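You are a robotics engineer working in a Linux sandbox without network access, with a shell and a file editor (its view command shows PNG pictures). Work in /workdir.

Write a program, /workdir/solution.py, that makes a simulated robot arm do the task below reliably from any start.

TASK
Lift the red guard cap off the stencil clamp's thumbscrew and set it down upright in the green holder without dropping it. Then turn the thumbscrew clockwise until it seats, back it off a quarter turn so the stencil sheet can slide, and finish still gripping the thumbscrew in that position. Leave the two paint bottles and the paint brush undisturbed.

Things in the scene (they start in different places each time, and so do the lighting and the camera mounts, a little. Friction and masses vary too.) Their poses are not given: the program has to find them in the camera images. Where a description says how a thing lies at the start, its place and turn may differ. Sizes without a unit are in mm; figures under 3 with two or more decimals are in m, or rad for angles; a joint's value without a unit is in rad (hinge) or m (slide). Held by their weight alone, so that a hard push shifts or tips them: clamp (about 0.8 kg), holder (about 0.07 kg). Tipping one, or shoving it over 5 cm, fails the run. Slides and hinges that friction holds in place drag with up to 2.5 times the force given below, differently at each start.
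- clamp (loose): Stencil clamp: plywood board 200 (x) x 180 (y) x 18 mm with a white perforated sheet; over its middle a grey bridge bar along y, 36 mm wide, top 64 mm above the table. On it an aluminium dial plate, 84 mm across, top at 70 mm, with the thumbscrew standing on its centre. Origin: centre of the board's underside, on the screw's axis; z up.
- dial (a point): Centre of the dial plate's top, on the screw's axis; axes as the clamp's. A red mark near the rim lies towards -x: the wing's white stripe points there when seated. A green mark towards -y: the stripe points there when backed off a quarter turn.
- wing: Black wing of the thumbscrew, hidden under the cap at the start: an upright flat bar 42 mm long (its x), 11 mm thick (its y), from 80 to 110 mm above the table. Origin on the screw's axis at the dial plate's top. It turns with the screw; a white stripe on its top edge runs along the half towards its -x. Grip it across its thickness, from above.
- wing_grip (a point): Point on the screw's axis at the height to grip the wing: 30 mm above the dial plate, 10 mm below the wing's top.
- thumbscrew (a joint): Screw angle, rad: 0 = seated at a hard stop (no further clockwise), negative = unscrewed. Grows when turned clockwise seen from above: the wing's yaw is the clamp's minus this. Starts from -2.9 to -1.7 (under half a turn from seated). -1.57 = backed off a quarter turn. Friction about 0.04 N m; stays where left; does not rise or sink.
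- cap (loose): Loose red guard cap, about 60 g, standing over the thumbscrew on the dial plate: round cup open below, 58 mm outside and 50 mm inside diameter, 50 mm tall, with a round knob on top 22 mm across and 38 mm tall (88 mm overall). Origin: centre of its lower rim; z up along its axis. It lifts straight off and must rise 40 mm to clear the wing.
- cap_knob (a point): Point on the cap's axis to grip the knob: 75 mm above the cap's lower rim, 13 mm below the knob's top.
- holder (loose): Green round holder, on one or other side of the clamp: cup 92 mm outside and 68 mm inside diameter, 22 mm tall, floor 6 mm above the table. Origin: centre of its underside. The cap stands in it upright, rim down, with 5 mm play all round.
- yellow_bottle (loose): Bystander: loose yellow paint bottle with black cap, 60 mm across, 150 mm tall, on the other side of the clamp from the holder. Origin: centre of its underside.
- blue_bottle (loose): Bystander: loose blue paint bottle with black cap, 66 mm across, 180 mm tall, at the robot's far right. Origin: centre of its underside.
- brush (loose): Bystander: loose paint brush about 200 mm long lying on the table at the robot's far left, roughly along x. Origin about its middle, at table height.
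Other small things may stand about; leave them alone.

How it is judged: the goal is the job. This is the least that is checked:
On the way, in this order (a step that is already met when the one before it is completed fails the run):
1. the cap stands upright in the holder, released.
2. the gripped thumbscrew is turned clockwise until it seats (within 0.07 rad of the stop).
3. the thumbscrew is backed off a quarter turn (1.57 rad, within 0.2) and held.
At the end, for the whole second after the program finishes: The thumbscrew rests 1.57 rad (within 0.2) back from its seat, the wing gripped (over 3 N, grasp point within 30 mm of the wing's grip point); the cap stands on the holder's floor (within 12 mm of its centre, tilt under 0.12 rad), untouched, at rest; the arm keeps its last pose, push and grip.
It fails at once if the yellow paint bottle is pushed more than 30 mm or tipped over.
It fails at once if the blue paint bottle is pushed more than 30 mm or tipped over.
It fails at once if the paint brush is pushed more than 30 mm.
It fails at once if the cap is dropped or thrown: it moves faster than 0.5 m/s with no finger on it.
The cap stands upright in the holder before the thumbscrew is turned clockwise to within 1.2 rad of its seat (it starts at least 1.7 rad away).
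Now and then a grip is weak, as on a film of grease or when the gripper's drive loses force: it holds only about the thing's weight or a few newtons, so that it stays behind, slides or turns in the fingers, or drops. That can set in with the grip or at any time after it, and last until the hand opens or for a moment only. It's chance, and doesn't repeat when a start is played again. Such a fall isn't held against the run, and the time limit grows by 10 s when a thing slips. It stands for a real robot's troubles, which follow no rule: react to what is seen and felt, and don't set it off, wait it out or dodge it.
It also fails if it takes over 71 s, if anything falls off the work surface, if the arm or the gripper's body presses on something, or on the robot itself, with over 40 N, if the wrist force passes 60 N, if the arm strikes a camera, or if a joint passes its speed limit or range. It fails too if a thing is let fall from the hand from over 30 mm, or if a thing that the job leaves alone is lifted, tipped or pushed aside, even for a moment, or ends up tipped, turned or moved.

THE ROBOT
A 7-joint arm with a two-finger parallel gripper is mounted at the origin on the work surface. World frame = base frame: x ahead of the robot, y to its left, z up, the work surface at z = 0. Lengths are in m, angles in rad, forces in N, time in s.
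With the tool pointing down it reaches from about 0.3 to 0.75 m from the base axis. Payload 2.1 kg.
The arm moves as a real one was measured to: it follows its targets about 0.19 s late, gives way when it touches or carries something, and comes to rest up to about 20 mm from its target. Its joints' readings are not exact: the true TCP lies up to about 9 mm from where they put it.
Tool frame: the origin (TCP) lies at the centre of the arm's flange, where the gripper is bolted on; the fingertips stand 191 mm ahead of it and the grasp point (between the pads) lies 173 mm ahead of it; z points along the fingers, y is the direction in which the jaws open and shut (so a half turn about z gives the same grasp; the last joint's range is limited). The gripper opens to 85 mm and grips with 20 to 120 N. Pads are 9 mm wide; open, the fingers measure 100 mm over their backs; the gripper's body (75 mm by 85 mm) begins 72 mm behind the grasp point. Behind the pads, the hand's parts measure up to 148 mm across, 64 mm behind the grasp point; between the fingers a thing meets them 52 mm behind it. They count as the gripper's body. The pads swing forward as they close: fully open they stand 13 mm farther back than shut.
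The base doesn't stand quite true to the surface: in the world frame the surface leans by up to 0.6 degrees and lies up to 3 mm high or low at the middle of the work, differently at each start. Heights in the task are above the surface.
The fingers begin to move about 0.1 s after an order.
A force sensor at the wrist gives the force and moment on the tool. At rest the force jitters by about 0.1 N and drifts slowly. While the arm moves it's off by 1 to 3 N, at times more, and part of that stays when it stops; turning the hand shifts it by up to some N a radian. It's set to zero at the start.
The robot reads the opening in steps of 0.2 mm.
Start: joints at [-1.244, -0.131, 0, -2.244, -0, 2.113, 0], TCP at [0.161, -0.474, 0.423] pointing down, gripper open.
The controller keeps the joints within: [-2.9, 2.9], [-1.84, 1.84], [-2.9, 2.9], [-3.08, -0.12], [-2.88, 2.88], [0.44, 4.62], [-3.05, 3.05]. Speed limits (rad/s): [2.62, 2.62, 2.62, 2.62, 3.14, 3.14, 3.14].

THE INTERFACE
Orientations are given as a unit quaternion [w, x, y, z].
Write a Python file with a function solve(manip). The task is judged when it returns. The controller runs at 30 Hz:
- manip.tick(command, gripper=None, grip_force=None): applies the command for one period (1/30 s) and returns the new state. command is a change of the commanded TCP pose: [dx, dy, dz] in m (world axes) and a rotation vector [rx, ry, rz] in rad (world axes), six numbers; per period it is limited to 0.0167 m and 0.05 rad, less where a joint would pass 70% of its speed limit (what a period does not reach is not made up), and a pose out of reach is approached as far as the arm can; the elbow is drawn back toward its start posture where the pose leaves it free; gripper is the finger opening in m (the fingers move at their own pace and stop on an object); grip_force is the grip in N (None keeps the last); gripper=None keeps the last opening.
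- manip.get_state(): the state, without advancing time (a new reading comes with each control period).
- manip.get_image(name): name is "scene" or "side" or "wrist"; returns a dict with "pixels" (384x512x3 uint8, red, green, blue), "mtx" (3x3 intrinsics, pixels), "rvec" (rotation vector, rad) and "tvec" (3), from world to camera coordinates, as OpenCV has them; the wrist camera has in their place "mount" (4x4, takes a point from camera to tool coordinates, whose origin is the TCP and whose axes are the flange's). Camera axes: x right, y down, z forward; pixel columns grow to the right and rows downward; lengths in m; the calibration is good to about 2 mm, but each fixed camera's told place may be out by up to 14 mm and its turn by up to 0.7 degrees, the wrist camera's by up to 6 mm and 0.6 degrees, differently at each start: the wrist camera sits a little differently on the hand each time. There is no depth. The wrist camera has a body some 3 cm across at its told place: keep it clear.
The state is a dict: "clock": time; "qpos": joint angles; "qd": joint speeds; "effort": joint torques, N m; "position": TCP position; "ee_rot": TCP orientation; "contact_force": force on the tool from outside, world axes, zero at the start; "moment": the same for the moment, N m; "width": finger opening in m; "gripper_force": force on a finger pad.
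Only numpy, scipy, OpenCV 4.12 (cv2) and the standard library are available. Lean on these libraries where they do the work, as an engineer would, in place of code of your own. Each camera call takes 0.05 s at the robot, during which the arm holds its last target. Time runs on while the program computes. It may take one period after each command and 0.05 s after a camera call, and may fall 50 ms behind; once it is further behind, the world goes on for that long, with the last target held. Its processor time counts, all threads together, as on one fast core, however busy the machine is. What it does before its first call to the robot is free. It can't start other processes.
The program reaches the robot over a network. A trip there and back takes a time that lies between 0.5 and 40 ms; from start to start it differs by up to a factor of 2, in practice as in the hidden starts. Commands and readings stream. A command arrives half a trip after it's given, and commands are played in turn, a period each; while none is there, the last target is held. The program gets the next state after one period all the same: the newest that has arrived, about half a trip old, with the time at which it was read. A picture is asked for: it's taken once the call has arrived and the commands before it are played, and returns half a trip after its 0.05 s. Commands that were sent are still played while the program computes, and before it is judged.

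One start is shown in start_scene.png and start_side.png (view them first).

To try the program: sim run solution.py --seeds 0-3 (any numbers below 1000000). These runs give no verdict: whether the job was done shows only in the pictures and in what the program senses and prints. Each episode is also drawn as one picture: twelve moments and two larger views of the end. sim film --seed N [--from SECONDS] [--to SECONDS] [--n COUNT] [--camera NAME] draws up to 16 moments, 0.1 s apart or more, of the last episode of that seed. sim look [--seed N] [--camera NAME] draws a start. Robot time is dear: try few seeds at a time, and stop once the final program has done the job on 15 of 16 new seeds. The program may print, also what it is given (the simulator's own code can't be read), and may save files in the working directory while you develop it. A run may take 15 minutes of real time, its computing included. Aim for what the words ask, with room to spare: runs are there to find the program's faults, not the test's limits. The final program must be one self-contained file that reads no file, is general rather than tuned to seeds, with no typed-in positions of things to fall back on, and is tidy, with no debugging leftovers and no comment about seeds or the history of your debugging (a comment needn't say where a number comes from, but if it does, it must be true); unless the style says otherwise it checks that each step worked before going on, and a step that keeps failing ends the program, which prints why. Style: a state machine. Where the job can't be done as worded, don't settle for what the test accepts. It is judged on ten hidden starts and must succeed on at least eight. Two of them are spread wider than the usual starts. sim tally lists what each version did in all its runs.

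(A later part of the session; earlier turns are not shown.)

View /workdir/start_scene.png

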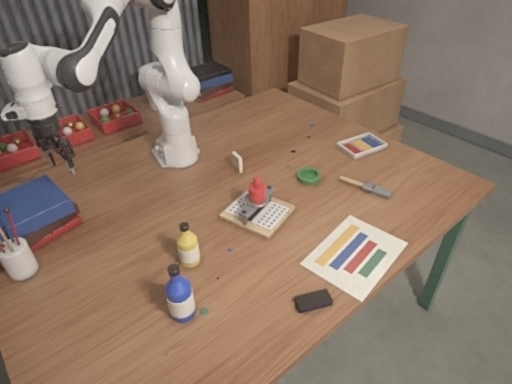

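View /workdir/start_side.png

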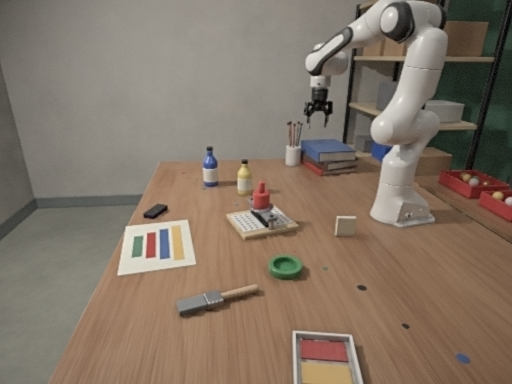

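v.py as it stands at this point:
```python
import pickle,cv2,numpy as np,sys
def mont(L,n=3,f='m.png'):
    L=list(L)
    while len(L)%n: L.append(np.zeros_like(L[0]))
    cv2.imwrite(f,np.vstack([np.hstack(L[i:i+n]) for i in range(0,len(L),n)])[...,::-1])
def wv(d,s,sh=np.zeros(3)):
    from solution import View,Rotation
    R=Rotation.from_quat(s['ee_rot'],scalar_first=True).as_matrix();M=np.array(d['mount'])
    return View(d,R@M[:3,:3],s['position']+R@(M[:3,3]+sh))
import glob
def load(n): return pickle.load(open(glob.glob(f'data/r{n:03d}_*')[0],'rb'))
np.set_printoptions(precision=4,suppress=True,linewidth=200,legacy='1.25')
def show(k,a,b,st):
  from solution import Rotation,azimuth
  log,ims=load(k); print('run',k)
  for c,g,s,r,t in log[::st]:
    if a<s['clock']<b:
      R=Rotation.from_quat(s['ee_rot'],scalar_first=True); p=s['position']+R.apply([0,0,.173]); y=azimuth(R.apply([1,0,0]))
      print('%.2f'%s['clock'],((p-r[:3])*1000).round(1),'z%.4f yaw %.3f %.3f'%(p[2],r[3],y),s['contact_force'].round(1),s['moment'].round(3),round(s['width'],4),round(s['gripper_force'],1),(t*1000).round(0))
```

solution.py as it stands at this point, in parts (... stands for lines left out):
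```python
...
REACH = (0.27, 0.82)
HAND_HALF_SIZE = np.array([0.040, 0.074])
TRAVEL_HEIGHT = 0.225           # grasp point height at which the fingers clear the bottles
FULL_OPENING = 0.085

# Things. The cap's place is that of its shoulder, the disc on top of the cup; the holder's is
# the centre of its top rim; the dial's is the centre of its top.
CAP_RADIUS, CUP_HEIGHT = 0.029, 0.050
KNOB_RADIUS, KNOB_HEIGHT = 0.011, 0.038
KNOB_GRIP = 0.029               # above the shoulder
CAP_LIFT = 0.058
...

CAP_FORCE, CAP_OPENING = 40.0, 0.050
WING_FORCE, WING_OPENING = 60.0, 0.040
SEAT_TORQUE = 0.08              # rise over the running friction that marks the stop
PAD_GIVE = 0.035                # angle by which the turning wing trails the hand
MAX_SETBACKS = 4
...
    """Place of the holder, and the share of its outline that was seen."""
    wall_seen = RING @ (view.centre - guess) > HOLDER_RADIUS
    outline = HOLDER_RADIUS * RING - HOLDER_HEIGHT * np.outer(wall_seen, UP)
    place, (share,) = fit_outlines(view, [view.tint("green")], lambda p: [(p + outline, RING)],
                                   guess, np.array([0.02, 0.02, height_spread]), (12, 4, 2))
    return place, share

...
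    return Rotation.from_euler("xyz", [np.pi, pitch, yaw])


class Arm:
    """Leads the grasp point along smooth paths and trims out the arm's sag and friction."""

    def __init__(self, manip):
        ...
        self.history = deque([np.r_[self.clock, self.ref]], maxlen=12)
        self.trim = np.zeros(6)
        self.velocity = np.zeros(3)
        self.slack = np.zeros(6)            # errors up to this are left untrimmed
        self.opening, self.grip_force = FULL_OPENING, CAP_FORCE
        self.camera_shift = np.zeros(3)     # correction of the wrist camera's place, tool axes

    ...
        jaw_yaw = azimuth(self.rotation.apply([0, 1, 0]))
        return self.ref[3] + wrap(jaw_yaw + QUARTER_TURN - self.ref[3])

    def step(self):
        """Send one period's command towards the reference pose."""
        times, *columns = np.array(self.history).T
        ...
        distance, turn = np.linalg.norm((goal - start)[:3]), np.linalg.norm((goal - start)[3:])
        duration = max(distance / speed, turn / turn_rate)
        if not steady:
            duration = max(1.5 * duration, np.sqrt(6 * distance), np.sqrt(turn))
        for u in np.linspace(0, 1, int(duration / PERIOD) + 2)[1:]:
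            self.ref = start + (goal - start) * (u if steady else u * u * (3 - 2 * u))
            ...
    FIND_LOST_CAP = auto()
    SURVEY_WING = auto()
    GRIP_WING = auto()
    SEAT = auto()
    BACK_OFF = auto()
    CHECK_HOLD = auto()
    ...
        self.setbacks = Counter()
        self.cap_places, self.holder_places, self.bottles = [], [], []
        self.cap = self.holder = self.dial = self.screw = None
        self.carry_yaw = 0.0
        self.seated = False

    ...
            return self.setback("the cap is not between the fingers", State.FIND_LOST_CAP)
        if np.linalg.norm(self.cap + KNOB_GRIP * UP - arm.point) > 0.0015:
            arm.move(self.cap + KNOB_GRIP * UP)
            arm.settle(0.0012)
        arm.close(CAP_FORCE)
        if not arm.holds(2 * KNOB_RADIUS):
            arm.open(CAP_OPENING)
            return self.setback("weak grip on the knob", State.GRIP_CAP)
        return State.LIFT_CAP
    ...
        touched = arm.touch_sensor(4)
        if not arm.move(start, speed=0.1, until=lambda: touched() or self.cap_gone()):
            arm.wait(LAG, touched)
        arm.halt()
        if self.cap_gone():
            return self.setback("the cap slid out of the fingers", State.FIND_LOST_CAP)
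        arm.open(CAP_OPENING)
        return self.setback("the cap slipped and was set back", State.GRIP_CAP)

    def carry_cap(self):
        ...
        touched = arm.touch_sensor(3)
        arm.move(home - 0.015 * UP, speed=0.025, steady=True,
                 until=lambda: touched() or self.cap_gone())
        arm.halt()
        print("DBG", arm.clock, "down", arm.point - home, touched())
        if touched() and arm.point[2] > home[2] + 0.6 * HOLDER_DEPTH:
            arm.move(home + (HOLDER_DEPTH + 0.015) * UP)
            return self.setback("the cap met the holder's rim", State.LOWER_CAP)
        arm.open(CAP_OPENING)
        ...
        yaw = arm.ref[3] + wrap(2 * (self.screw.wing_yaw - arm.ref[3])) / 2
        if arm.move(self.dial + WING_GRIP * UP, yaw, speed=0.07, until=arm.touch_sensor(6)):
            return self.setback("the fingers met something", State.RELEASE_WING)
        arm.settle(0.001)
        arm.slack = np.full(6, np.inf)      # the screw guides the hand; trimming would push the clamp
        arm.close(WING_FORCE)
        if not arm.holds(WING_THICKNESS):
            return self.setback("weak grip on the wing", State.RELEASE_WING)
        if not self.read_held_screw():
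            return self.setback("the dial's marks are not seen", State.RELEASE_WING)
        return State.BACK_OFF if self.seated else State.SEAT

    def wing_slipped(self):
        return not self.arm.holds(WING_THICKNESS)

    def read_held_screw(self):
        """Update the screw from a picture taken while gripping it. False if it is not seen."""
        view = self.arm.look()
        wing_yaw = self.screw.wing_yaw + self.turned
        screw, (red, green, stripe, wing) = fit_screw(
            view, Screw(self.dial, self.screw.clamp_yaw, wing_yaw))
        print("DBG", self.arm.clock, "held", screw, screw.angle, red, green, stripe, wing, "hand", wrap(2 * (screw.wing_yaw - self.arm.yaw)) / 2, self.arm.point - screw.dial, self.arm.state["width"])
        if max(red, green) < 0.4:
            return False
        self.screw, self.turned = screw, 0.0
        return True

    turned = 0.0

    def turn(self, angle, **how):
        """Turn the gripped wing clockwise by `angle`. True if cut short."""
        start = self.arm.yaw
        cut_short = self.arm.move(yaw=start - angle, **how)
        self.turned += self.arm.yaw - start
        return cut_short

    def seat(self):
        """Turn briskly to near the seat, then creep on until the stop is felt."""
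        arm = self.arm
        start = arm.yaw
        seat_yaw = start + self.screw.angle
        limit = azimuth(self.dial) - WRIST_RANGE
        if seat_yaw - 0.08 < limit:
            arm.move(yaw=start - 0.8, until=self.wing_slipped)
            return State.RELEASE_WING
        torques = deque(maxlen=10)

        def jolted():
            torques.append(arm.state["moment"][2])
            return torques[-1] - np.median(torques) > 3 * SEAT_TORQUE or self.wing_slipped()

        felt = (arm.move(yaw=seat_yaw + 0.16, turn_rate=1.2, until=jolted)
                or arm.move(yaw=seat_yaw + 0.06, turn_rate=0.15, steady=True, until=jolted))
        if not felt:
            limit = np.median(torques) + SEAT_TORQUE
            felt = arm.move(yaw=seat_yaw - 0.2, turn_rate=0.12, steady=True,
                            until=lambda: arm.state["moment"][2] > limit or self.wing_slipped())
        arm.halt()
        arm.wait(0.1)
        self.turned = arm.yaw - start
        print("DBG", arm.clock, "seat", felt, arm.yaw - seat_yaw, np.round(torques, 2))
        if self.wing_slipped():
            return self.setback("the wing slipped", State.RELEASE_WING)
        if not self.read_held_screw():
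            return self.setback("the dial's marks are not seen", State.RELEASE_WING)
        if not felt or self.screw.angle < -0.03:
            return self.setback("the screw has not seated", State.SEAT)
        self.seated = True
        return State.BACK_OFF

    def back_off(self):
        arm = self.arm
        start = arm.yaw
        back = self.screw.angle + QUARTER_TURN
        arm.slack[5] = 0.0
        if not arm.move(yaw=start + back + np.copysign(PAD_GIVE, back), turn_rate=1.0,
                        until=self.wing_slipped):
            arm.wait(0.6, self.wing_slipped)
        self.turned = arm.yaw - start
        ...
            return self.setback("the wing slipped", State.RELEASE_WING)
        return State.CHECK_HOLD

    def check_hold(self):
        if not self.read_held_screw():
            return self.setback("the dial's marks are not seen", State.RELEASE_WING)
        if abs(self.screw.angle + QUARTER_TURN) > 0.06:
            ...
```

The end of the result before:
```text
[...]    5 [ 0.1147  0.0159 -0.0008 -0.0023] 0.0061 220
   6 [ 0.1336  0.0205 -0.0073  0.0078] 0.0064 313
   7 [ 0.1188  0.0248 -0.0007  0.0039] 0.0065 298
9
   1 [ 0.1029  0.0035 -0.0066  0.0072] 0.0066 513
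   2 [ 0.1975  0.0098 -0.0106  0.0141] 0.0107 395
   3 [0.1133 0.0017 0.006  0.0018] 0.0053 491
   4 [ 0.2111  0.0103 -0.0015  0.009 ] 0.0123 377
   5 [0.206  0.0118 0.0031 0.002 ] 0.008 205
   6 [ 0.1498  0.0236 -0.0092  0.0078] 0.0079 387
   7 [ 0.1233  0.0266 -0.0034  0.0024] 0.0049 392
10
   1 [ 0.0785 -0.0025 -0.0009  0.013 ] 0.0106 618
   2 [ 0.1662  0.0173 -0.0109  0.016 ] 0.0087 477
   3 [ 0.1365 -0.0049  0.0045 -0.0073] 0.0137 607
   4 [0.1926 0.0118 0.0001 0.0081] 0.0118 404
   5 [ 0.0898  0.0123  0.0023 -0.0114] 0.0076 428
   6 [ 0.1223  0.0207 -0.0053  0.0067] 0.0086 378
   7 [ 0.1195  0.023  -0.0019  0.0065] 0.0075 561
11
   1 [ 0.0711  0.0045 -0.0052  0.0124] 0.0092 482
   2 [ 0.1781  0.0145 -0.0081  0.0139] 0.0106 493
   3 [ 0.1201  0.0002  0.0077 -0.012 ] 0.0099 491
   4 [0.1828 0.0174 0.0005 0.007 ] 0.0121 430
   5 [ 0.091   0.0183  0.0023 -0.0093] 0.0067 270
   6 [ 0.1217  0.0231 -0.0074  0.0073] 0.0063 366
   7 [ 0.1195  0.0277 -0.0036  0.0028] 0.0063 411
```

```bash
cd /workdir; python3 - <<'E'
s=open('solution.py').read()
def rep(a,b):
    global s
    assert s.count(a)==1,(a,s.count(a)); s=s.replace(a,b)
def between(a,b,new):
    global s
    i=s.index(a); j=s.index(b,i); s=s[:i]+new+s[j:]
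rep('''FULL_OPENING = 0.085
''','''FULL_OPENING = 0.085
# Modified Denavit-Hartenberg rows (a, d, alpha); the last d runs on to the flange.
LINKS = [(0, 0.333, 0), (0, 0, -np.pi / 2), (0, 0.316, np.pi / 2), (0.0825, 0, np.pi / 2),
         (-0.0825, 0.384, -np.pi / 2), (0, 0, np.pi / 2), (0.088, 0.107, np.pi / 2)]
FRICTION_LEAD = np.array([0, 0.008, 0, 0.011, 0, 0.018, 0.02])  # target lead that frees a joint
''')
rep('''class Arm:
''','''def jacobian(joints):
    """Flange velocity (linear, angular; world axes) per joint speed."""
    frame, axes, origins = np.eye(4), [], []
    for (a, d, alpha), angle in zip(LINKS, joints):
        ca, sa, c, s = np.cos(alpha), np.sin(alpha), np.cos(angle), np.sin(angle)
        frame = frame @ [[c, -s, 0, a], [s * ca, c * ca, -sa, -d * sa],
                         [s * sa, c * sa, ca, d * ca], [0, 0, 0, 1]]
        axes.append(frame[:3, 2])
        origins.append(frame[:3, 3])
    return np.vstack([np.cross(axes, frame[:3, 3] - origins).T, np.transpose(axes)])


def flange_pose(point, rotation):
    return point - rotation.apply(GRASP_AHEAD * UP), rotation


def twist(start, end):
    """Shift and rotation vector from one (position, rotation) pose to another."""
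    return np.r_[end[0] - start[0], (end[1] * start[1].inv()).as_rotvec()]


class Arm:
''')
rep('''        self.slack = np.zeros(6)            # errors up to this are left untrimmed
''','''        self.directions = np.zeros(7)       # which way each joint was last led, -1 to 1
        self.idle_wrenches = []             # (yaw, force and moment) read with nothing touched
        self.wrench_bias = None             # weights of `yaw_terms`, set while complying
        self.push = 0.0                     # downward force to keep while complying
        self.give = np.zeros(3)             # shift of the target that keeps that force
''')
between("    def step(self):","    def wait(",'''    @property
    def wrench(self):
        return np.r_[self.state["contact_force"], self.state["moment"]]

    @property
    def load(self):
        """While complying, the wrench less the sensor's yaw-dependent offset."""
        return self.wrench - yaw_terms(self.yaw) @ self.wrench_bias

    def comply(self, push):
        """From now on yield sideways to what the hand holds, and press down on it with `push`."""
        yaws, wrenches = (np.array(column) for column in zip(*self.idle_wrenches))
        terms = yaw_terms(yaws)
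        self.wrench_bias = np.linalg.solve(terms.T @ terms + np.diag([0, 1, 1]), terms.T @ wrenches)
        self.wrench_bias[0] += self.load
        self.push = push

    def stop_complying(self):
        """Ease off the push and go back to holding the pose."""
        if self.wrench_bias is not None:
            for give in np.linspace(self.give, 0, 8):
                self.give = give
                self.step()
        self.wrench_bias, self.give = None, np.zeros(3)

    def tracking_lead(self):
        """PI correction for the gap between the hand and where it should be by now."""
        times, *columns = np.array(self.history).T
        due = np.array([np.interp(self.clock - LAG, times, column) for column in columns])
        error = twist((self.point, self.rotation), (due[:3], attitude(*due[3:])))
        stuck = np.abs(self.velocity) < 0.001
        unstick = stuck * np.clip(6 * error[:3], -0.008, 0.008)
        self.trim += PERIOD * np.r_[2.5 * error[:3] + unstick, 1.5 * error[3:]]
        return self.trim + 0.25 * error

    def complying_lead(self):
        excess = self.load[:3] - self.push * UP
        excess -= np.clip(excess, -0.7, 0.7)
        self.give = np.clip(self.give + PERIOD * 0.003 * excess, -0.03, 0.03)
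        return self.trim + np.r_[self.give, 0, 0, 0]

    def friction_lead(self):
        """Flange offset that carries the joints through their friction, the way they are led."""
        last = self.history[-1][1:]
        motion = twist(flange_pose(last[:3], attitude(*last[3:])),
                       flange_pose(self.ref[:3], attitude(*self.ref[3:])))
        jac = jacobian(self.state["qpos"])
        change = np.clip(np.linalg.pinv(jac, 0.02) @ motion / 0.001, -0.5, 0.5)
        self.directions = np.clip(self.directions + change, -1, 1)
        return jac @ (FRICTION_LEAD * self.directions)

    def step(self):
        """Send one period's command towards the reference pose."""
        lead = self.tracking_lead() if self.wrench_bias is None else self.complying_lead()
        position, rotation = flange_pose(self.ref[:3] + lead[:3],
                                         Rotation.from_rotvec(lead[3:]) * attitude(*self.ref[3:]))
        friction = self.friction_lead()
        target = (position + friction[:3], Rotation.from_rotvec(friction[3:]) * rotation)
        point, clock = self.point, self.clock
        self.state = self.manip.tick(twist(self.sent, target), self.opening, self.grip_force)
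        self.sent = target
        self.history.append(np.r_[self.clock, self.ref])
        self.velocity = (self.point - point) / max(self.clock - clock, PERIOD)
        if self.opening > 0 and np.linalg.norm(self.velocity) < 0.05:
            self.idle_wrenches.append((self.yaw, self.wrench))

''')
rep('''def flange_pose(''','''def yaw_terms(yaw):
    return np.stack([np.ones_like(yaw), np.cos(yaw), np.sin(yaw)], axis=-1)


def flange_pose(''')
rep("np.sqrt(6 * distance)","np.sqrt(10 * distance)")
rep('''[view.tint("green")], lambda p: [(p + outline, RING)],
                                   guess, np.array([0.02, 0.02, height_spread]), (12, 4, 2))''','''[green], lambda p: [(p + outline, RING)],
                                   guess, np.array([0.02, 0.02, height_spread]), (9, 4, 2))''')
rep('''    place, (share,) = fit_outlines(view, [green]''','''    green = np.clip(view.tint("green"), -0.08, 0.08)
    place, (share,) = fit_outlines(view, [green]''')
between("        arm.slack = np.full","        if not self.read_held_screw():",'''        arm.comply(0.0)
        arm.close(WING_FORCE)
        if not arm.holds(WING_THICKNESS):
            return self.setback("weak grip on the wing", State.RELEASE_WING)
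        arm.push = WING_PUSH
''')
rep("return State.BACK_OFF if self.seated else State.SEAT","return State.BACK_OFF if self.seated else State.TURN_IN")
rep("    SEAT = auto()","    TURN_IN = auto()\n    SEAT = auto()")
rep("SEAT_TORQUE = 0.08 ","WING_PUSH = 8.0                 # keeps the loose clamp from sliding or turning with the screw\nSEAT_TORQUE = 0.07 ")
between("    def read_held_screw","    def check_hold",'''    def read_held_screw(self):
        """Update the screw from a picture taken while gripping it. False if it is not seen."""
        view = self.arm.look()
        wing_yaw = self.screw.wing_yaw + self.arm.yaw - self.yaw_when_seen
        screw, (red, green, stripe, wing) = fit_screw(
            view, Screw(self.screw.dial, self.screw.clamp_yaw, wing_yaw))
        print("DBG", self.arm.clock, "held", screw, screw.angle, red, green, stripe, wing, "hand", wrap(2 * (screw.wing_yaw - self.arm.yaw)) / 2, self.arm.point - screw.dial, self.arm.state["width"])
        if max(red, green) < 0.4 or max(stripe, wing) < 0.3:
            return False
        self.screw, self.dial, self.yaw_when_seen = screw, screw.dial, self.arm.yaw
        return True

    def check_turn(self, next_state):
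        """Go on only if the wing is still held and its angle can be read."""
        if self.wing_slipped():
            return self.setback("the wing slipped", State.RELEASE_WING)
        if not self.read_held_screw():
            return self.setback("the dial's marks are not seen", State.RELEASE_WING)
        return next_state

    def turn_in(self):
        """Turn briskly to just short of the seat, in two grips if the wrist runs out of turn."""
        arm = self.arm
        seat_yaw = arm.yaw + self.screw.angle
        if seat_yaw - 0.08 < azimuth(self.dial) - WRIST_RANGE:
            arm.move(yaw=arm.yaw - np.clip(-self.screw.angle - 0.2, 0, 0.8), until=self.wing_slipped)
            return State.RELEASE_WING
        if not arm.move(yaw=min(seat_yaw + 0.1, arm.yaw), turn_rate=1.2, until=self.wing_slipped):
            arm.wait(0.3, self.wing_slipped)
        return self.check_turn(State.SEAT)

    def seat(self):
        """Creep on until the stop is felt, and confirm it on the dial."""
        arm = self.arm
        seat_yaw = arm.yaw + self.screw.angle
        torques = []

        def stopped():
            torques.append(arm.load[5])
            return torques[-1] > np.median(torques) + SEAT_TORQUE or self.wing_slipped()

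        felt = arm.move(yaw=seat_yaw - 0.15, turn_rate=0.12, steady=True, until=stopped)
        print("DBG", arm.clock, "seat", felt, arm.yaw - seat_yaw, np.round(torques, 2))
        arm.ref[3] = arm.yaw
        arm.wait(0.1)
        next_state = self.check_turn(State.BACK_OFF)
        if next_state is State.BACK_OFF:
            if self.screw.angle < (-0.04 if felt else -0.015):
                return self.setback("the screw has not seated", State.SEAT)
            self.seated = True
        return next_state

    def back_off(self):
        arm = self.arm
        back = self.screw.angle + QUARTER_TURN
        if not arm.move(yaw=arm.yaw + back + np.copysign(PAD_GIVE, back), turn_rate=1.0,
                        until=self.wing_slipped):
            arm.push = 0.0
            arm.wait(0.7, self.wing_slipped)
        return self.check_turn(State.CHECK_HOLD)

''')
rep('''    def check_hold(self):
        if not self.read_held_screw():
            return self.setback("the dial's marks are not seen", State.RELEASE_WING)
''','''    def check_hold(self):
''')
rep('''        arm.halt()
        arm.open(WING_OPENING + 0.015)
        arm.slack = np.zeros(6)
        self.turned = 0.0
''','''        arm.ref[3] = arm.yaw
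        arm.stop_complying()
        arm.halt()
        arm.open(WING_OPENING + 0.015)
''')
rep("        arm.settle(0.001)\n","        arm.settle(0.0012)\n        self.screw = self.screw._replace(dial=self.dial)\n        self.yaw_when_seen = arm.yaw\n")
rep("self.carry_yaw = 0.0","self.carry_yaw = self.yaw_when_seen = 0.0")
rep('''            if arm.''','''            if arm.''') if 0 else None
open('solution.py','w').write(s)
E
cat solution.py rec.py > dev.py; sim run dev.py --seeds 2-5
```

```text
seed 2: ran (41.36 s)
  peaks (forces smoothed over 0.04 s; joint_speed as a share of its limit): {'wrist_N': 8.38, 'joint_speed': 0.51}
  printed:
    DBG 8.925 shift [-0.0064  0.0016  0.    ] cap [ 0.4211 -0.1167  0.1165] holder [0.4129 0.1725 0.0212] [array([ 0.6244, -0.3995,  0.115 ])] -1.2272513338312119
    DBG 13.1917 in hand [ 0.0007 -0.0002 -0.0298] 0.6527777777777778
    DBG 14.9417 in hand [ 0.0003 -0.0006 -0.0305] 0.6111111111111112
    DBG 16.3667 in hand [ 0.0002 -0.0001 -0.0296] 0.5833333333333334
    DBG 16.4167 holder [0.4112 0.1752 0.0228] 0.6111111111111112
    DBG 18.6833 down [ 0.0001  0.     -0.0023] True
    DBG 21.0167 check [0.0006 0.0003 0.0359] 0.75
    DBG 24.8333 screw Screw(dial=array([ 0.4217, -0.1169,  0.0666]), clamp_yaw=-0.48542696008447866, wing_yaw=2.037383116767618) -2.5228100768520965 0.8461538461538461 1.0 0.8846153846153846 0.7307692307692307
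    DBG 28.9167 screw Screw(dial=array([ 0.4205, -0.1161,  0.0667]), clamp_yaw=-0.475569268821441, wing_yaw=2.0374597740574187) -2.51302904287886 0.9230769230769231 0.9230769230769231 0.9615384615384616 0.6923076923076923
    DBG shift [-0.007  0.002  0.   ] [ 0.4211 -0.1164  0.0667] 2.037383116767618 -2.27737392159945
    DBG 32.0083 held Screw(dial=array([ 0.421 , -0.1157,  0.0668]), clamp_yaw=-0.48939685127794585, wing_yaw=2.03227108696089) -2.521667938238836 0.0 0.8461538461538461 1.0 0.5769230769230769 hand -0.005630579427546856 [-0.0001 -0.0006  0.0403] 0.008305
    DBG 35.3917 held Screw(dial=array([ 0.4201, -0.1152,  0.0668]), clamp_yaw=-0.4680759707189366, wing_yaw=-0.3444385144355904) -0.12363745628334577 0.9230769230769231 0.8076923076923077 0.8846153846153846 0.5769230769230769 hand 0.03589032298996209 [-0.0007  0.0002  0.0401] 0.008305
    DBG 36.525 seat True 0.007418843855825807 [0.09 0.08 0.09 0.09 0.09 0.09 0.09 0.09 0.1  0.09 0.08 0.08 0.1  0.09 0.08 0.09 0.09 0.08 0.09 0.08 0.08 0.08 0.08 0.09 0.08 0.09 0.09 0.09 0.09 0.08 0.09 0.12 0.15 0.18]
    DBG 36.675 held Screw(dial=array([ 0.42  , -0.1151,  0.0669]), clamp_yaw=-0.4615014398257758, wing_yaw=-0.46537899843030534) 0.0038775586045289856 0.8076923076923077 0.8461538461538461 0.9615384615384616 0.5769230769230769 hand 0.03924196175891237 [-0.0006  0.0002  0.0401] 0.008305
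    DBG 39.8583 held Screw(dial=array([ 0.4205, -0.1158,  0.0669]), clamp_yaw=-0.48203325509136324, wing_yaw=1.0792423020662818) -1.561275557157645 0.8846153846153846 0.9230769230769231 1.0 0.6153846153846154 hand -0.014352821359922663 [-0.001  -0.0001  0.0401] 0.008305
    40.1 s: done, thumbscrew held at -1.56 rad
    data/r015_beeb.pkl
seed 3: ran (37.96 s)
  peaks (forces smoothed over 0.04 s; joint_speed as a share of its limit): {'wrist_N': 8.06, 'joint_speed': 0.41}
  printed:
    DBG 7.0583 shift [-0.002   0.0006  0.    ] cap [ 0.5419 -0.0568  0.1202] holder [ 0.5821 -0.3056  0.0297] [array([ 0.6164, -0.4436,  0.115 ])] -1.243305623089259
    DBG 11.125 in hand [ 0.0006 -0.0004 -0.0301] 0.6388888888888888
    DBG 12.775 in hand [-0.0001  0.0002 -0.0301] 0.5416666666666666
    DBG 14.1333 in hand [ 0.      0.0007 -0.0283] 0.5555555555555556
    DBG 14.1833 holder [ 0.5842 -0.3031  0.0271] 0.6111111111111112
    DBG 16.4167 down [-0.0001 -0.     -0.0028] True
    DBG 17.9833 check [-0.0002  0.0009  0.0349] 0.8472222222222222
    DBG 22.1 screw Screw(dial=array([ 0.5436, -0.0561,  0.0703]), clamp_yaw=0.1246129845907503, wing_yaw=1.9511759435490914) -1.8265629589583412 1.0 0.6153846153846154 0.7307692307692307 0.38461538461538464
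    DBG 26.0917 screw Screw(dial=array([ 0.5436, -0.056 ,  0.0703]), clamp_yaw=0.1268493434427671, wing_yaw=1.939338089214819) -1.8124887457720522 0.9615384615384616 1.0 1.0 0.7307692307692307
    DBG shift [-0.002   0.0006  0.    ] [ 0.5436 -0.0561  0.0703] 1.9511759435490912 -2.04774401565862
    DBG 29.175 held Screw(dial=array([ 0.5433, -0.0551,  0.0703]), clamp_yaw=0.12235836002951987, wing_yaw=1.9163061724886756) -1.7939478124591557 0.9230769230769231 0.8846153846153846 1.0 0.6923076923076923 hand -0.02441318121433733 [ 0.0005 -0.001   0.04  ] 0.008003000000000001
    DBG 31.6583 held Screw(dial=array([ 0.5428, -0.0541,  0.0703]), clamp_yaw=0.14820362361908274, wing_yaw=0.30363760909018406) -0.15543398547110154 0.8076923076923077 0.6153846153846154 0.8461538461538461 0.6538461538461539 hand 0.04898348643913808 [-0.0006 -0.0008  0.0398] 0.008003000000000001
    DBG 33.125 seat True -0.0012736507638765326 [0.09 0.09 0.09 0.09 0.09 0.09 0.09 0.09 0.09 0.1  0.09 0.1  0.09 0.1  0.1  0.09 0.09 0.1  0.09 0.1  0.09 0.09 0.09 0.08 0.09 0.09 0.09 0.09 0.09 0.09 0.09 0.09 0.09 0.09 0.08 0.09 0.09 0.09 0.09
     0.1  0.1  0.09 0.14 0.17]
    DBG 33.275 held Screw(dial=array([ 0.5429, -0.054 ,  0.0702]), clamp_yaw=0.1477366225892063, wing_yaw=0.1439807880752137) 0.0037558345139920846 0.9615384615384616 0.6153846153846154 0.8846153846153846 0.5384615384615384 hand 0.0541948622444286 [-0.0009 -0.0005  0.0398] 0.008003000000000001
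    DBG 36.4583 held Screw(dial=array([ 0.5426, -0.0545,  0.0702]), clamp_yaw=0.12991502151858764, wing_yaw=1.6635098747332926) -1.533594853214705 1.0 0.8846153846153846 1.0 0.6538461538461539 hand -0.026583876019087738 [-0.0002 -0.0011  0.0399] 0.008003000000000001
    36.7 s: done, thumbscrew held at -1.53 rad
    data/r012_89b7.pkl
seed 4: ran (40.13 s)
  peaks (forces smoothed over 0.04 s; joint_speed as a share of its limit): {'wrist_N': 7.99, 'joint_speed': 0.55}
  printed:
    DBG 8.725 shift [-0.0019  0.0003  0.    ] cap [ 0.5618 -0.0699  0.1173] holder [0.5546 0.194  0.0189] [array([ 0.6232, -0.3739,  0.115 ])] -1.2696451213675446
    DBG 12.925 in hand [ 0.0008 -0.0006 -0.0305] 0.5833333333333334
    DBG 14.6083 in hand [ 0.0003 -0.0001 -0.0299] 0.5555555555555556
    DBG 16.025 in hand [ 0.0004  0.0001 -0.029 ] 0.5277777777777778
    DBG 16.075 holder [0.5527 0.1972 0.021 ] 0.625
    DBG 18.1083 down [-0.0009 -0.      0.0003] True
    DBG 19.9167 check [-0.0007 -0.0001  0.0369] 0.8055555555555556
    DBG 24.3667 screw Screw(dial=array([ 0.5622, -0.0698,  0.0674]), clamp_yaw=-0.4849359936716741, wing_yaw=1.8495526698490625) -2.3344886635207365 0.8461538461538461 0.8461538461538461 1.0 0.3076923076923077
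    DBG 28.3167 screw Screw(dial=array([ 0.5619, -0.0704,  0.0675]), clamp_yaw=-0.4792638893436736, wing_yaw=1.8311455583518523) -2.310409447695526 0.8461538461538461 1.0 1.0 0.6923076923076923
    DBG shift [-0.0016  0.0006  0.    ] [ 0.562  -0.0701  0.0675] 1.8495526698490625 -1.9631861935497272
    DBG 30.9667 held Screw(dial=array([ 0.5623, -0.0692,  0.0677]), clamp_yaw=-0.4817422613598388, wing_yaw=1.8302021899906837) -2.3119444513505227 0.0 0.8461538461538461 1.0 0.5384615384615384 hand -0.00303957023138679 [ 0.0008 -0.0018  0.0412] 0.008607
    DBG 34.0833 held Screw(dial=array([ 0.5623, -0.0681,  0.0677]), clamp_yaw=-0.4555499002868661, wing_yaw=-0.36174455300223796) -0.0938053472846283 0.6538461538461539 0.6538461538461539 1.0 0.5384615384615384 hand 0.0050313562906429965 [-0.0018  0.0005  0.0409] 0.008607
    DBG 35.25 seat True -0.02897780625722779 [0.08 0.09 0.08 0.09 0.09 0.09 0.08 0.08 0.08 0.09 0.08 0.09 0.09 0.08 0.09 0.09 0.08 0.08 0.08 0.08 0.09 0.08 0.09 0.09 0.08 0.09 0.08 0.08 0.08 0.09 0.08 0.08 0.08 0.13 0.16]
    DBG 35.4083 held Screw(dial=array([ 0.5624, -0.0678,  0.0678]), clamp_yaw=-0.45170372035087836, wing_yaw=-0.4780149136835462) 0.026311193332667848 0.6153846153846154 0.6153846153846154 1.0 0.5769230769230769 hand 0.019029707433745546 [-0.0017  0.0006  0.0409] 0.008607
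    DBG 38.625 held Screw(dial=array([ 0.5626, -0.0688,  0.0679]), clamp_yaw=-0.4707158348062218, wing_yaw=1.1188495239989757) -1.5895653588051974 0.5769230769230769 0.9615384615384616 1.0 0.6923076923076923 hand -0.01295931561475383 [-0.0013 -0.0015  0.0408] 0.008607
    38.8 s: done, thumbscrew held at -1.59 rad
    data/r014_b4e6.pkl
seed 5: ran (40.33 s)
  peaks (forces smoothed over 0.04 s; joint_speed as a share of its limit): {'wrist_N': 9.97, 'joint_speed': 0.5}
  printed:
    DBG 8.4583 shift [0.0024 0.0021 0.    ] cap [ 0.6688 -0.0978  0.116 ] holder [0.5644 0.1694 0.0229] [array([ 0.5854, -0.4546,  0.115 ])] -1.231576016269686
    DBG 11.725 in hand [ 0.0002  0.0007 -0.0283] 0.6388888888888888
    DBG 13.475 in hand [-0.0003  0.001  -0.0276] 0.6527777777777778
    DBG 14.8583 in hand [-0.0002  0.0009 -0.0267] 0.5694444444444444
    DBG 14.9167 holder [0.5629 0.1722 0.0225] 0.6111111111111112
    DBG 17.5833 down [ 0.0003 -0.0002 -0.0002] True
    DBG 19.1833 check [ 0.0006 -0.0003  0.0337] 0.8472222222222222
    DBG 23.8 screw Screw(dial=array([ 0.6699, -0.0971,  0.066 ]), clamp_yaw=-0.24078590284737925, wing_yaw=1.8294162751653777) -2.070202178012757 0.9615384615384616 0.8461538461538461 0.6923076923076923 0.6538461538461539
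    DBG 28.45 screw Screw(dial=array([ 0.6699, -0.0974,  0.0661]), clamp_yaw=-0.25152122666721055, wing_yaw=1.8413717826306772) -2.092893009297888 0.8846153846153846 1.0 1.0 0.8846153846153846
    DBG shift [0.0025 0.0021 0.    ] [ 0.6699 -0.0972  0.0661] 1.8294162751653777 -1.9180332422052209
    DBG 31.5333 held Screw(dial=array([ 0.6701, -0.0956,  0.0663]), clamp_yaw=-0.24649743516779482, wing_yaw=1.8412918665707652) -2.08778930173856 0.7692307692307693 0.8846153846153846 1.0 0.6153846153846154 hand -6.452941262113931e-05 [ 0.001  -0.0023  0.0411] 0.008456
    DBG 34.3833 held Screw(dial=array([ 0.6706, -0.0953,  0.0664]), clamp_yaw=-0.23462487145433109, wing_yaw=-0.1423668944480432) -0.09225797700628746 0.7692307692307693 0.6923076923076923 1.0 0.5384615384615384 hand 0.0029947022276970436 [-0.0026  0.0001  0.0406] 0.008456
    DBG 35.4833 seat True -0.021020455869220966 [0.07 0.09 0.08 0.08 0.07 0.07 0.08 0.08 0.08 0.08 0.08 0.08 0.08 0.08 0.08 0.07 0.07 0.09 0.08 0.07 0.08 0.08 0.08 0.08 0.09 0.08 0.08 0.08 0.08 0.08 0.11 0.14 0.18]
    DBG 35.6417 held Screw(dial=array([ 0.6706, -0.0953,  0.0664]), clamp_yaw=-0.22850848358911113, wing_yaw=-0.23487508911629887) 0.0063666055271873745 0.8076923076923077 0.6538461538461539 1.0 0.6153846153846154 hand 0.028666378343551013 [-0.0025  0.0002  0.0405] 0.008456
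    DBG 38.825 held Screw(dial=array([ 0.6695, -0.095 ,  0.0665]), clamp_yaw=-0.23756656288940176, wing_yaw=1.3207782032044932) -1.558344766093895 0.5384615384615384 0.9615384615384616 1.0 0.6923076923076923 hand -0.0194744554048929 [-0.0009 -0.0022  0.0406] 0.008456
    39.0 s: done, thumbscrew held at -1.56 rad
    data/r013_e7bc.pkl
seed 2 drawn, picture: /workdir/pics/film_18_2.png
seed 3 drawn, picture: /workdir/pics/film_18_3.png
seed 4 drawn, picture: /workdir/pics/film_18_4.png
seed 5 drawn, picture: /workdir/pics/film_18_5.png
4 run
```

View /workdir/pics/film_18_3.png

```bash
cd /workdir; python3 -c "
from v import *
show(14,12,18.6,4);show(13,31,39,6)
"
```

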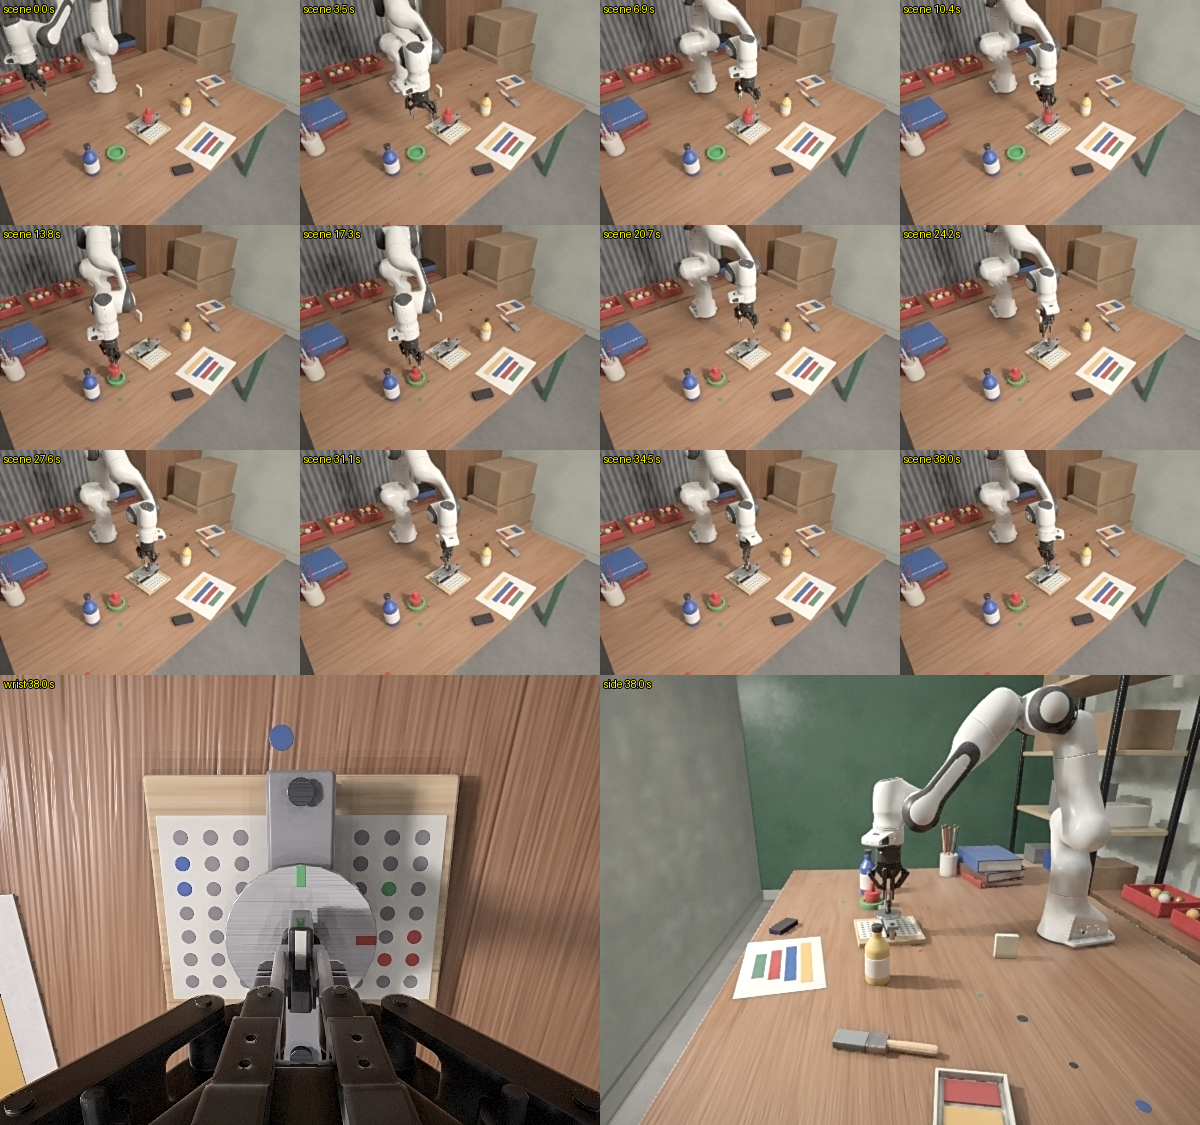

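```text
run 14
12.07 [-0.5  0.6  0.8] z0.1487 yaw -1.270 -1.269 [0.1 0.2 1.2] [0.001 0.022 0.001] 0.0204 40.1 [-1.  6. -6. 14. -3. -2.]
12.21 [-0.5  0.6 -2. ] z0.1486 yaw -1.270 -1.269 [-0.   0.2  1.4] [0.006 0.022 0.005] 0.0204 40.1 [-1.  6. -6. 14. -3. -2.]
12.34 [ -0.6   0.6 -12.1] z0.1486 yaw -1.270 -1.269 [0.2 0.3 1.1] [ 0.013  0.026 -0.003] 0.0204 40.1 [-1.  5. -7. 14. -3. -2.]
12.47 [  0.2   0.5 -25.5] z0.1496 yaw -1.270 -1.269 [-0.1 -0.  -1.2] [ 0.006 -0.006 -0.004] 0.0204 39.9 [-0.  5. -6. 14. -3. -2.]
12.61 [  2.4   0.2 -32.6] z0.1571 yaw -1.270 -1.269 [ 0.3  0.8 -1.9] [ 0.007 -0.037 -0.005] 0.0204 39.9 [-1.  4. -3. 15. -2. -2.]
12.74 [  3.4   0.2 -27.2] z0.1741 yaw -1.270 -1.269 [-1.   0.7 -1.2] [ 0.001 -0.025  0.001] 0.0204 39.9 [-2.  4.  0. 15. -1. -3.]
12.88 [  3.2   0.4 -11.4] z0.1945 yaw -1.270 -1.269 [0.8 0.3 0.5] [ 0.007 -0.036 -0.005] 0.0204 39.9 [-3.  4.  3. 15. -0. -3.]
13.06 [ 0.9 -4.2  4.8] z0.2107 yaw -1.270 -1.269 [-0.5  0.1  0.4] [ 0.009  0.004 -0.001] 0.0204 39.9 [-4.  4.  2. 15.  2. -3.]
13.19 [ -1.2 -17.1   3.4] z0.2093 yaw -1.270 -1.270 [-0.  -0.3 -0.7] [-0.045 -0.013  0.004] 0.0204 39.9 [-4.  4.  0. 15.  4. -3.]
13.32 [ -3.6 -30.7  -0.6] z0.2053 yaw -1.270 -1.273 [-1.  -0.7 -0. ] [-0.11   0.001 -0.001] 0.0204 39.8 [-3.  4. -0. 14.  4. -3.]
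13.46 [ -2.2 -38.4  -1.6] z0.2043 yaw -1.270 -1.273 [ 0.5 -0.9 -0.3] [-0.11  -0.028 -0.005] 0.0204 39.8 [-1.  5.  0. 14.  3. -2.]
13.59 [  0.4 -40.1  -1.5] z0.2044 yaw -1.270 -1.272 [-0.3  0.  -1.1] [-0.041 -0.052 -0.001] 0.0204 39.8 [-1.  6.  1. 13.  2. -1.]
13.72 [  1.4 -39.9  -1.4] z0.2046 yaw -1.270 -1.270 [-0.1 -0.4 -0.3] [-0.012 -0.055 -0.006] 0.0204 39.8 [-1.  5.  2. 11.  1. -1.]
13.86 [  0.6 -40.2  -1.2] z0.2047 yaw -1.270 -1.271 [ 1.  -0.8 -1.1] [-0.015 -0.025  0.009] 0.0204 39.8 [-1.  3.  3. 10.  0. -1.]
13.99 [ -1.  -40.2  -0.5] z0.2054 yaw -1.270 -1.272 [-0.   0.4 -0.1] [-0.022 -0.035 -0.001] 0.0204 39.8 [-0.  1.  3.  7. -0. -1.]
14.12 [ -2.7 -37.8   0.4] z0.2063 yaw -1.270 -1.272 [ 1.1  2.1 -0.8] [-0.018 -0.042 -0.007] 0.0204 39.8 [ 1.  0.  3.  5. -0. -0.]
14.26 [ -4.3 -32.4  -0.6] z0.2053 yaw -1.270 -1.272 [ 0.2 -0.3 -0.7] [ 0.004 -0.023 -0.003] 0.0204 39.8 [ 2. -0.  3.  2. -0.  0.]
14.39 [ -4.  -24.3  -1.6] z0.2043 yaw -1.270 -1.271 [ 0.4  0.1 -0.5] [ 0.036 -0.029  0.005] 0.0204 39.8 [ 4. -1.  4. -1. -1.  1.]
14.53 [ -2.5 -13.6  -2. ] z0.2039 yaw -1.270 -1.271 [ 0.3 -0.1  0.5] [ 0.06  -0.03  -0.004] 0.0204 39.8 [ 6. -1.  4. -3. -2.  1.]
14.71 [ 0.  -1.3  1.1] z0.2042 yaw -1.270 -1.271 [-0.3  1.  -0.8] [ 0.056 -0.009 -0.006] 0.0204 39.8 [ 6. -0.  5. -4. -2.  1.]
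14.84 [ 0.3 -0.4 10. ] z0.2024 yaw -1.270 -1.271 [ 0.2 -0.1  0.1] [-0.003 -0.016  0.004] 0.0204 39.8 [ 6. -0.  6. -6. -3.  1.]
14.97 [ 0.1 -1.  19.8] z0.1960 yaw -1.270 -1.272 [0.1 0.3 0. ] [-0.001 -0.05   0.003] 0.0204 39.8 [ 6.  0.  7. -6. -5.  2.]
15.11 [ 1.6 -0.8 26.2] z0.1837 yaw -1.270 -1.272 [-0.   0.6 -0.2] [ 0.005 -0.065  0.001] 0.0204 39.8 [ 6.  1.  7. -7. -7.  2.]
15.24 [ 1.8 -0.2 26.3] z0.1654 yaw -1.270 -1.272 [ 0.6 -0.8  0. ] [ 0.005 -0.063 -0.007] 0.0204 39.8 [  5.   1.   7.  -7. -10.   3.]
15.38 [ 0.6  0.4 20.8] z0.1449 yaw -1.270 -1.272 [ 0.8 -0.1 -0.7] [ 0.019 -0.044 -0.003] 0.0204 39.8 [  5.   1.   7.  -7. -12.   3.]
15.51 [-0.7  0.3 11.9] z0.1270 yaw -1.270 -1.271 [-0.   0.2 -1.2] [ 0.019 -0.045 -0.007] 0.0204 39.8 [  5.   1.   8.  -7. -14.   4.]
15.64 [-1.2 -0.1  1.5] z0.1153 yaw -1.270 -1.271 [ 0.2 -0.1 -0.7] [ 0.017 -0.042 -0.004] 0.0204 39.8 [  5.   1.   9.  -7. -16.   4.]
15.78 [-0.7 -0.5 -2.2] z0.1117 yaw -1.270 -1.272 [ 0.2  0.  -0.8] [ 0.021 -0.051 -0.   ] 0.0204 39.8 [  5.   1.  10.  -7. -18.   4.]
15.91 [ 0.1 -0.3 -2. ] z0.1118 yaw -1.270 -1.271 [ 0.   0.1 -0.5] [ 0.025 -0.06  -0.005] 0.0204 39.8 [  5.   1.  11.  -7. -19.   5.]
16.14 [ 0.7 -0.4 -1.1] z0.1118 yaw -1.270 -1.270 [-0.2  0.1 -0.6] [ 0.019 -0.037 -0.005] 0.0204 39.8 [  5.   1.  12.  -6. -20.   5.]
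16.27 [ 2.  -2.2  2.9] z0.1118 yaw -1.270 -1.270 [-0.1  0.  -0.7] [ 0.013 -0.044  0.001] 0.0204 39.8 [  5.   1.  14.  -6. -20.   5.]
16.41 [ 2.3 -1.7  3.8] z0.1119 yaw -1.270 -1.268 [-0.1  0.2 -0.5] [ 0.02  -0.031 -0.003] 0.0204 39.8 [  4.   1.  15.  -5. -21.   5.]
16.54 [ 1.8 -0.3  3.5] z0.1116 yaw -1.270 -1.267 [ 0.2 -0.2 -0.3] [ 0.036 -0.045 -0.006] 0.0204 39.8 [  4.   1.  14.  -4. -21.   5.]
16.68 [1.  0.1 2.3] z0.1104 yaw -1.270 -1.267 [ 0.2 -0.3 -0.4] [ 0.032 -0.027 -0.004] 0.0204 39.8 [  3.   1.  13.  -3. -21.   4.]
16.81 [ 0.3 -0.4  1. ] z0.1091 yaw -1.270 -1.267 [-0.1  0.1 -0.3] [ 0.032 -0.033  0.002] 0.0204 39.8 [  3.   1.  12.  -2. -21.   4.]
16.94 [ 0.2 -1.2  0.4] z0.1085 yaw -1.270 -1.268 [ 0.   0.2 -0.3] [ 0.018 -0.026  0.003] 0.0204 39.8 [  3.   2.  12.  -1. -21.   3.]
17.07 [ 0.3 -1.4  2.8] z0.1084 yaw -1.270 -1.268 [ 0.   0.1 -0.2] [ 0.028 -0.026  0.002] 0.0204 39.8 [  3.   2.  12.   1. -21.   3.]
17.21 [ 0.2 -1.3  5.5] z0.1078 yaw -1.270 -1.267 [ 0.1  0.1 -0.1] [ 0.032 -0.03  -0.004] 0.0204 39.8 [  2.   3.  11.   2. -20.   2.]
17.34 [-0.8 -1.1  7.3] z0.1062 yaw -1.270 -1.266 [ 0.2  0.4 -0.1] [ 0.03  -0.021 -0.002] 0.0204 39.8 [  2.   4.  11.   4. -19.   2.]
17.48 [-1.6 -0.8  7.8] z0.1034 yaw -1.270 -1.265 [ 0.4 -0.1 -0.5] [ 0.038 -0.026 -0.011] 0.0204 39.8 [  3.   4.  10.   5. -19.   1.]
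17.61 [-1.6 -0.6  7. ] z0.0993 yaw -1.270 -1.265 [ 0.4  0.1 -0.1] [ 0.042 -0.018  0.   ] 0.0204 39.8 [  4.   5.   9.   7. -18.  -0.]
17.74 [-1.2 -0.8  5.6] z0.0946 yaw -1.270 -1.267 [ 0.7  0.1 -0.3] [ 0.026 -0.03  -0.005] 0.0204 39.8 [  4.   5.   8.   9. -17.  -1.]
17.88 [-1.  -0.7  4.5] z0.0901 yaw -1.270 -1.269 [-0.3  0.1 -0.7] [ 0.022 -0.032  0.004] 0.0204 39.8 [  5.   6.   8.  10. -16.  -1.]
18.01 [-0.9 -0.4  4.2] z0.0865 yaw -1.270 -1.270 [ 0.4  0.  -0.3] [ 0.019 -0.031  0.006] 0.0204 39.8 [  6.   6.   8.  11. -16.  -1.]
18.14 [-0.6  0.   0.1] z0.0845 yaw -1.271 -1.271 [0.1 0.2 2. ] [0.06  0.083 0.014] 0.0204 40.2 [  6.   6.   9.  12. -15.  -1.]
18.27 [-0.5  0.  -0. ] z0.0843 yaw -1.271 -1.273 [ 0.  -0.1  0.2] [ 0.024 -0.024  0.   ] 0.0288 0.0 [  7.   6.   8.  13. -15.  -1.]
18.41 [-0.5 -0.1 -0. ] z0.0843 yaw -1.271 -1.274 [ 0.1 -0.1  0.4] [ 0.019 -0.03  -0.002] 0.0486 0.0 [  7.   6.   8.  13. -14.  -0.]
18.54 [-0.4 -0.1 -4.4] z0.0844 yaw -1.271 -1.275 [0.  0.2 0.2] [ 0.011 -0.011  0.003] 0.05 0.0 [  8.   6.   8.  14. -13.   1.]
run 13
31.15 [ 1.6 -0.5  1. ] z0.1071 yaw 1.841 1.841 [ 1.6 -5.2 -0.1] [-0.383 -0.041  0.187] 0.0364 0.0 [  3.  -0.  18.   1. -19.  -4.]
31.35 [ 1.3 -0.7  1.3] z0.1074 yaw 1.841 1.841 [ 1.7 -5.4 -6.2] [-0.371 -0.168  0.197] 0.0085 59.9 [  3.  -0.  18.   1. -19.  -4.]
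31.60 [ 1.2 -0.6  1.2] z0.1073 yaw 1.837 1.841 [ 1.7 -5.2 -0.7] [-0.381 -0.176  0.191] 0.0085 60.6 [  3.  -0.  18.   1. -19.  -4.]
31.80 [ 1.1 -0.7  1.1] z0.1073 yaw 1.778 1.830 [ 1.1 -4.7  1.5] [-0.282 -0.021  0.266] 0.0085 60.9 [  3.  -0.  18.   1. -19.  -4.]
32.00 [ 1.1 -0.7  1.1] z0.1073 yaw 1.659 1.770 [-0.  -4.7  2.8] [-0.266  0.493  0.285] 0.0085 61.0 [  3.  -0.  18.   1. -19.  -4.]
32.20 [ 0.9 -0.7  1.2] z0.1073 yaw 1.493 1.651 [-0.6 -4.4  2.1] [-0.256  0.48   0.296] 0.0085 61.1 [  3.  -0.  18.   1. -19.  -4.]
32.40 [ 0.5 -0.6  1.1] z0.1072 yaw 1.290 1.485 [-1.7 -4.5  2.8] [-0.23   0.613  0.303] 0.0085 61.1 [  3.  -0.  18.   1. -19.  -4.]
32.60 [ 0.1 -0.5  1.1] z0.1072 yaw 1.065 1.284 [-2.  -4.5  5.1] [-0.242  0.701  0.32 ] 0.0085 61.3 [  3.  -0.  18.   1. -19.  -4.]
32.80 [-0.4 -0.3  1. ] z0.1071 yaw 0.828 1.060 [-1.2 -4.3  6.3] [-0.152  0.678  0.303] 0.0085 61.6 [  3.  -0.  18.   1. -19.  -4.]
33.00 [-0.9 -0.   0.9] z0.1070 yaw 0.592 0.825 [-3.1 -3.1  8.1] [-0.057  0.707  0.292] 0.0085 61.7 [  3.  -0.  18.   1. -19.  -4.]
33.20 [-1.2  0.4  0.9] z0.1070 yaw 0.369 0.591 [-3.  -3.5  7.6] [0.027 0.65  0.278] 0.0085 61.7 [  3.  -0.  18.   1. -19.  -4.]
33.40 [-1.5  0.9  0.9] z0.1070 yaw 0.172 0.371 [-3.3 -3.3  8. ] [0.111 0.495 0.252] 0.0085 61.7 [  3.  -0.  18.   1. -19.  -4.]
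33.60 [-1.6  1.3  0.9] z0.1071 yaw 0.012 0.176 [-0.6 -1.9  7.1] [0.113 0.004 0.218] 0.0085 61.5 [  3.  -0.  18.   1. -19.  -4.]
33.80 [-1.8  1.6  0.9] z0.1071 yaw -0.098 0.020 [ 0.2 -3.3  5.5] [ 0.026 -0.6    0.194] 0.0085 61.3 [  3.  -0.  18.   1. -19.  -4.]
34.00 [-1.8  1.8  0.9] z0.1071 yaw -0.145 -0.087 [ 0.9 -1.5  6. ] [ 0.109 -0.693  0.195] 0.0085 61.3 [  3.  -0.  18.   1. -19.  -4.]
34.20 [-1.8  1.8  0.9] z0.1070 yaw -0.146 -0.134 [ 1.3 -0.7  5.7] [ 0.238 -0.721  0.175] 0.0085 61.3 [  3.  -0.  18.   1. -19.  -4.]
34.45 [-1.8  2.   0.9] z0.1071 yaw -0.154 -0.147 [ 0.8 -2.2  5.7] [-0.212 -0.624  0.188] 0.0085 61.3 [  3.  -0.  18.   1. -19.  -4.]
34.65 [-1.8  2.1  0.8] z0.1069 yaw -0.178 -0.161 [ 0.3 -2.6  8. ] [-0.32  -0.423  0.179] 0.0085 61.7 [  3.  -0.  18.   1. -19.  -4.]
34.85 [-1.8  2.1  0.7] z0.1069 yaw -0.202 -0.185 [ 0.2 -2.6  9.7] [-0.355 -0.35   0.172] 0.0085 61.9 [  3.  -0.  18.   1. -19.  -4.]
35.05 [-1.8  2.1  0.8] z0.1069 yaw -0.226 -0.208 [ 0.2 -2.4  9.3] [-0.403 -0.476  0.164] 0.0085 61.9 [  3.  -0.  18.   1. -19.  -4.]
35.25 [-1.8  2.1  0.8] z0.1069 yaw -0.249 -0.232 [ 0.3 -2.4  9. ] [-0.407 -0.401  0.162] 0.0085 61.9 [  3.  -0.  18.   1. -19.  -4.]
35.45 [-1.8  2.1  0.8] z0.1069 yaw -0.273 -0.255 [ 0.1 -2.2  9.6] [-0.37  -0.348  0.222] 0.0085 62.0 [  3.  -0.  18.   1. -19.  -4.]
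35.71 [-1.7  2.2  0.9] z0.1070 yaw -0.255 -0.261 [-0.4 -2.5  8.5] [-0.392 -0.32   0.256] 0.0085 62.0 [  3.  -0.  18.   1. -19.  -4.]
35.91 [-1.6  2.2  0.8] z0.1070 yaw -0.205 -0.250 [-0.2 -2.8  7.3] [-0.436 -0.351  0.137] 0.0085 61.6 [  3.  -0.  18.   1. -19.  -4.]
36.11 [-1.5  2.1  1. ] z0.1071 yaw -0.104 -0.205 [-0.9 -2.5  5.2] [-0.357 -0.02   0.01 ] 0.0085 61.3 [  3.  -0.  18.   1. -19.  -4.]
36.31 [-1.3  1.8  1.1] z0.1072 yaw 0.037 -0.107 [-3.3 -2.2  5.4] [-0.279  0.69   0.015] 0.0085 61.3 [  3.  -0.  18.   1. -19.  -4.]
36.51 [-1.2  1.5  1.1] z0.1072 yaw 0.208 0.033 [-5.7 -2.8  5.8] [-0.268  1.228  0.053] 0.0085 61.3 [  3.  -0.  18.   1. -19.  -4.]
36.71 [-1.2  1.1  1.1] z0.1072 yaw 0.397 0.203 [-5.7 -4.   5.6] [-0.305  1.14   0.064] 0.0085 61.4 [  3.  -0.  18.   1. -19.  -4.]
36.91 [-1.2  0.8  1. ] z0.1072 yaw 0.595 0.390 [-3.8 -4.4  5.6] [-0.393  0.852  0.078] 0.0085 61.4 [  3.  -0.  18.   1. -19.  -4.]
37.11 [-1.2  0.5  1. ] z0.1071 yaw 0.789 0.586 [-1.5 -5.5  4.7] [-0.522  0.319  0.077] 0.0085 61.3 [  3.  -0.  18.   1. -19.  -4.]
37.31 [-1.3  0.3  0.9] z0.1071 yaw 0.971 0.778 [ 1.  -6.   5.4] [-0.685 -0.477  0.087] 0.0085 61.2 [  3.  -0.  18.   1. -19.  -4.]
37.51 [-1.6  0.3  0.8] z0.1069 yaw 1.128 0.957 [ 2.7 -6.6  6.5] [-0.709 -0.598  0.097] 0.0085 61.4 [  3.  -0.  18.   1. -19.  -4.]
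37.71 [-1.6  0.1  0.8] z0.1069 yaw 1.250 1.112 [ 2.9 -5.8  6.7] [-0.704 -0.708  0.085] 0.0085 61.5 [  3.  -0.  18.   1. -19.  -4.]
37.91 [-1.5  0.1  0.8] z0.1069 yaw 1.327 1.232 [ 3.1 -6.3  6.3] [-0.71  -0.63   0.089] 0.0085 61.4 [  3.  -0.  18.   1. -19.  -4.]
38.11 [-1.5  0.1  0.8] z0.1069 yaw 1.349 1.306 [ 3.3 -6.4  5.9] [-0.701 -0.629  0.088] 0.0085 61.5 [  3.  -0.  18.   1. -19.  -4.]
38.31 [-1.4  0.1  0.9] z0.1070 yaw 1.349 1.331 [ 2.8 -6.5  4.9] [-0.681 -0.423  0.096] 0.0085 61.4 [  3.  -0.  18.   1. -19.  -4.]
38.51 [-1.4  0.   0.9] z0.1070 yaw 1.349 1.337 [ 2.2 -6.5  4.2] [-0.663 -0.271  0.102] 0.0085 61.3 [  3.  -0.  18.   1. -19.  -4.]
38.71 [-1.3  0.   1. ] z0.1071 yaw 1.349 1.339 [ 1.8 -6.1  3.2] [-0.583 -0.187  0.116] 0.0085 61.2 [  3.  -0.  18.   1. -19.  -4.]
38.96 [-1.3 -0.   1. ] z0.1071 yaw 1.349 1.341 [ 1.8 -5.4  2.7] [-0.363 -0.148  0.116] 0.0085 61.1 [  3.  -0.  18.   1. -19.  -4.]
```

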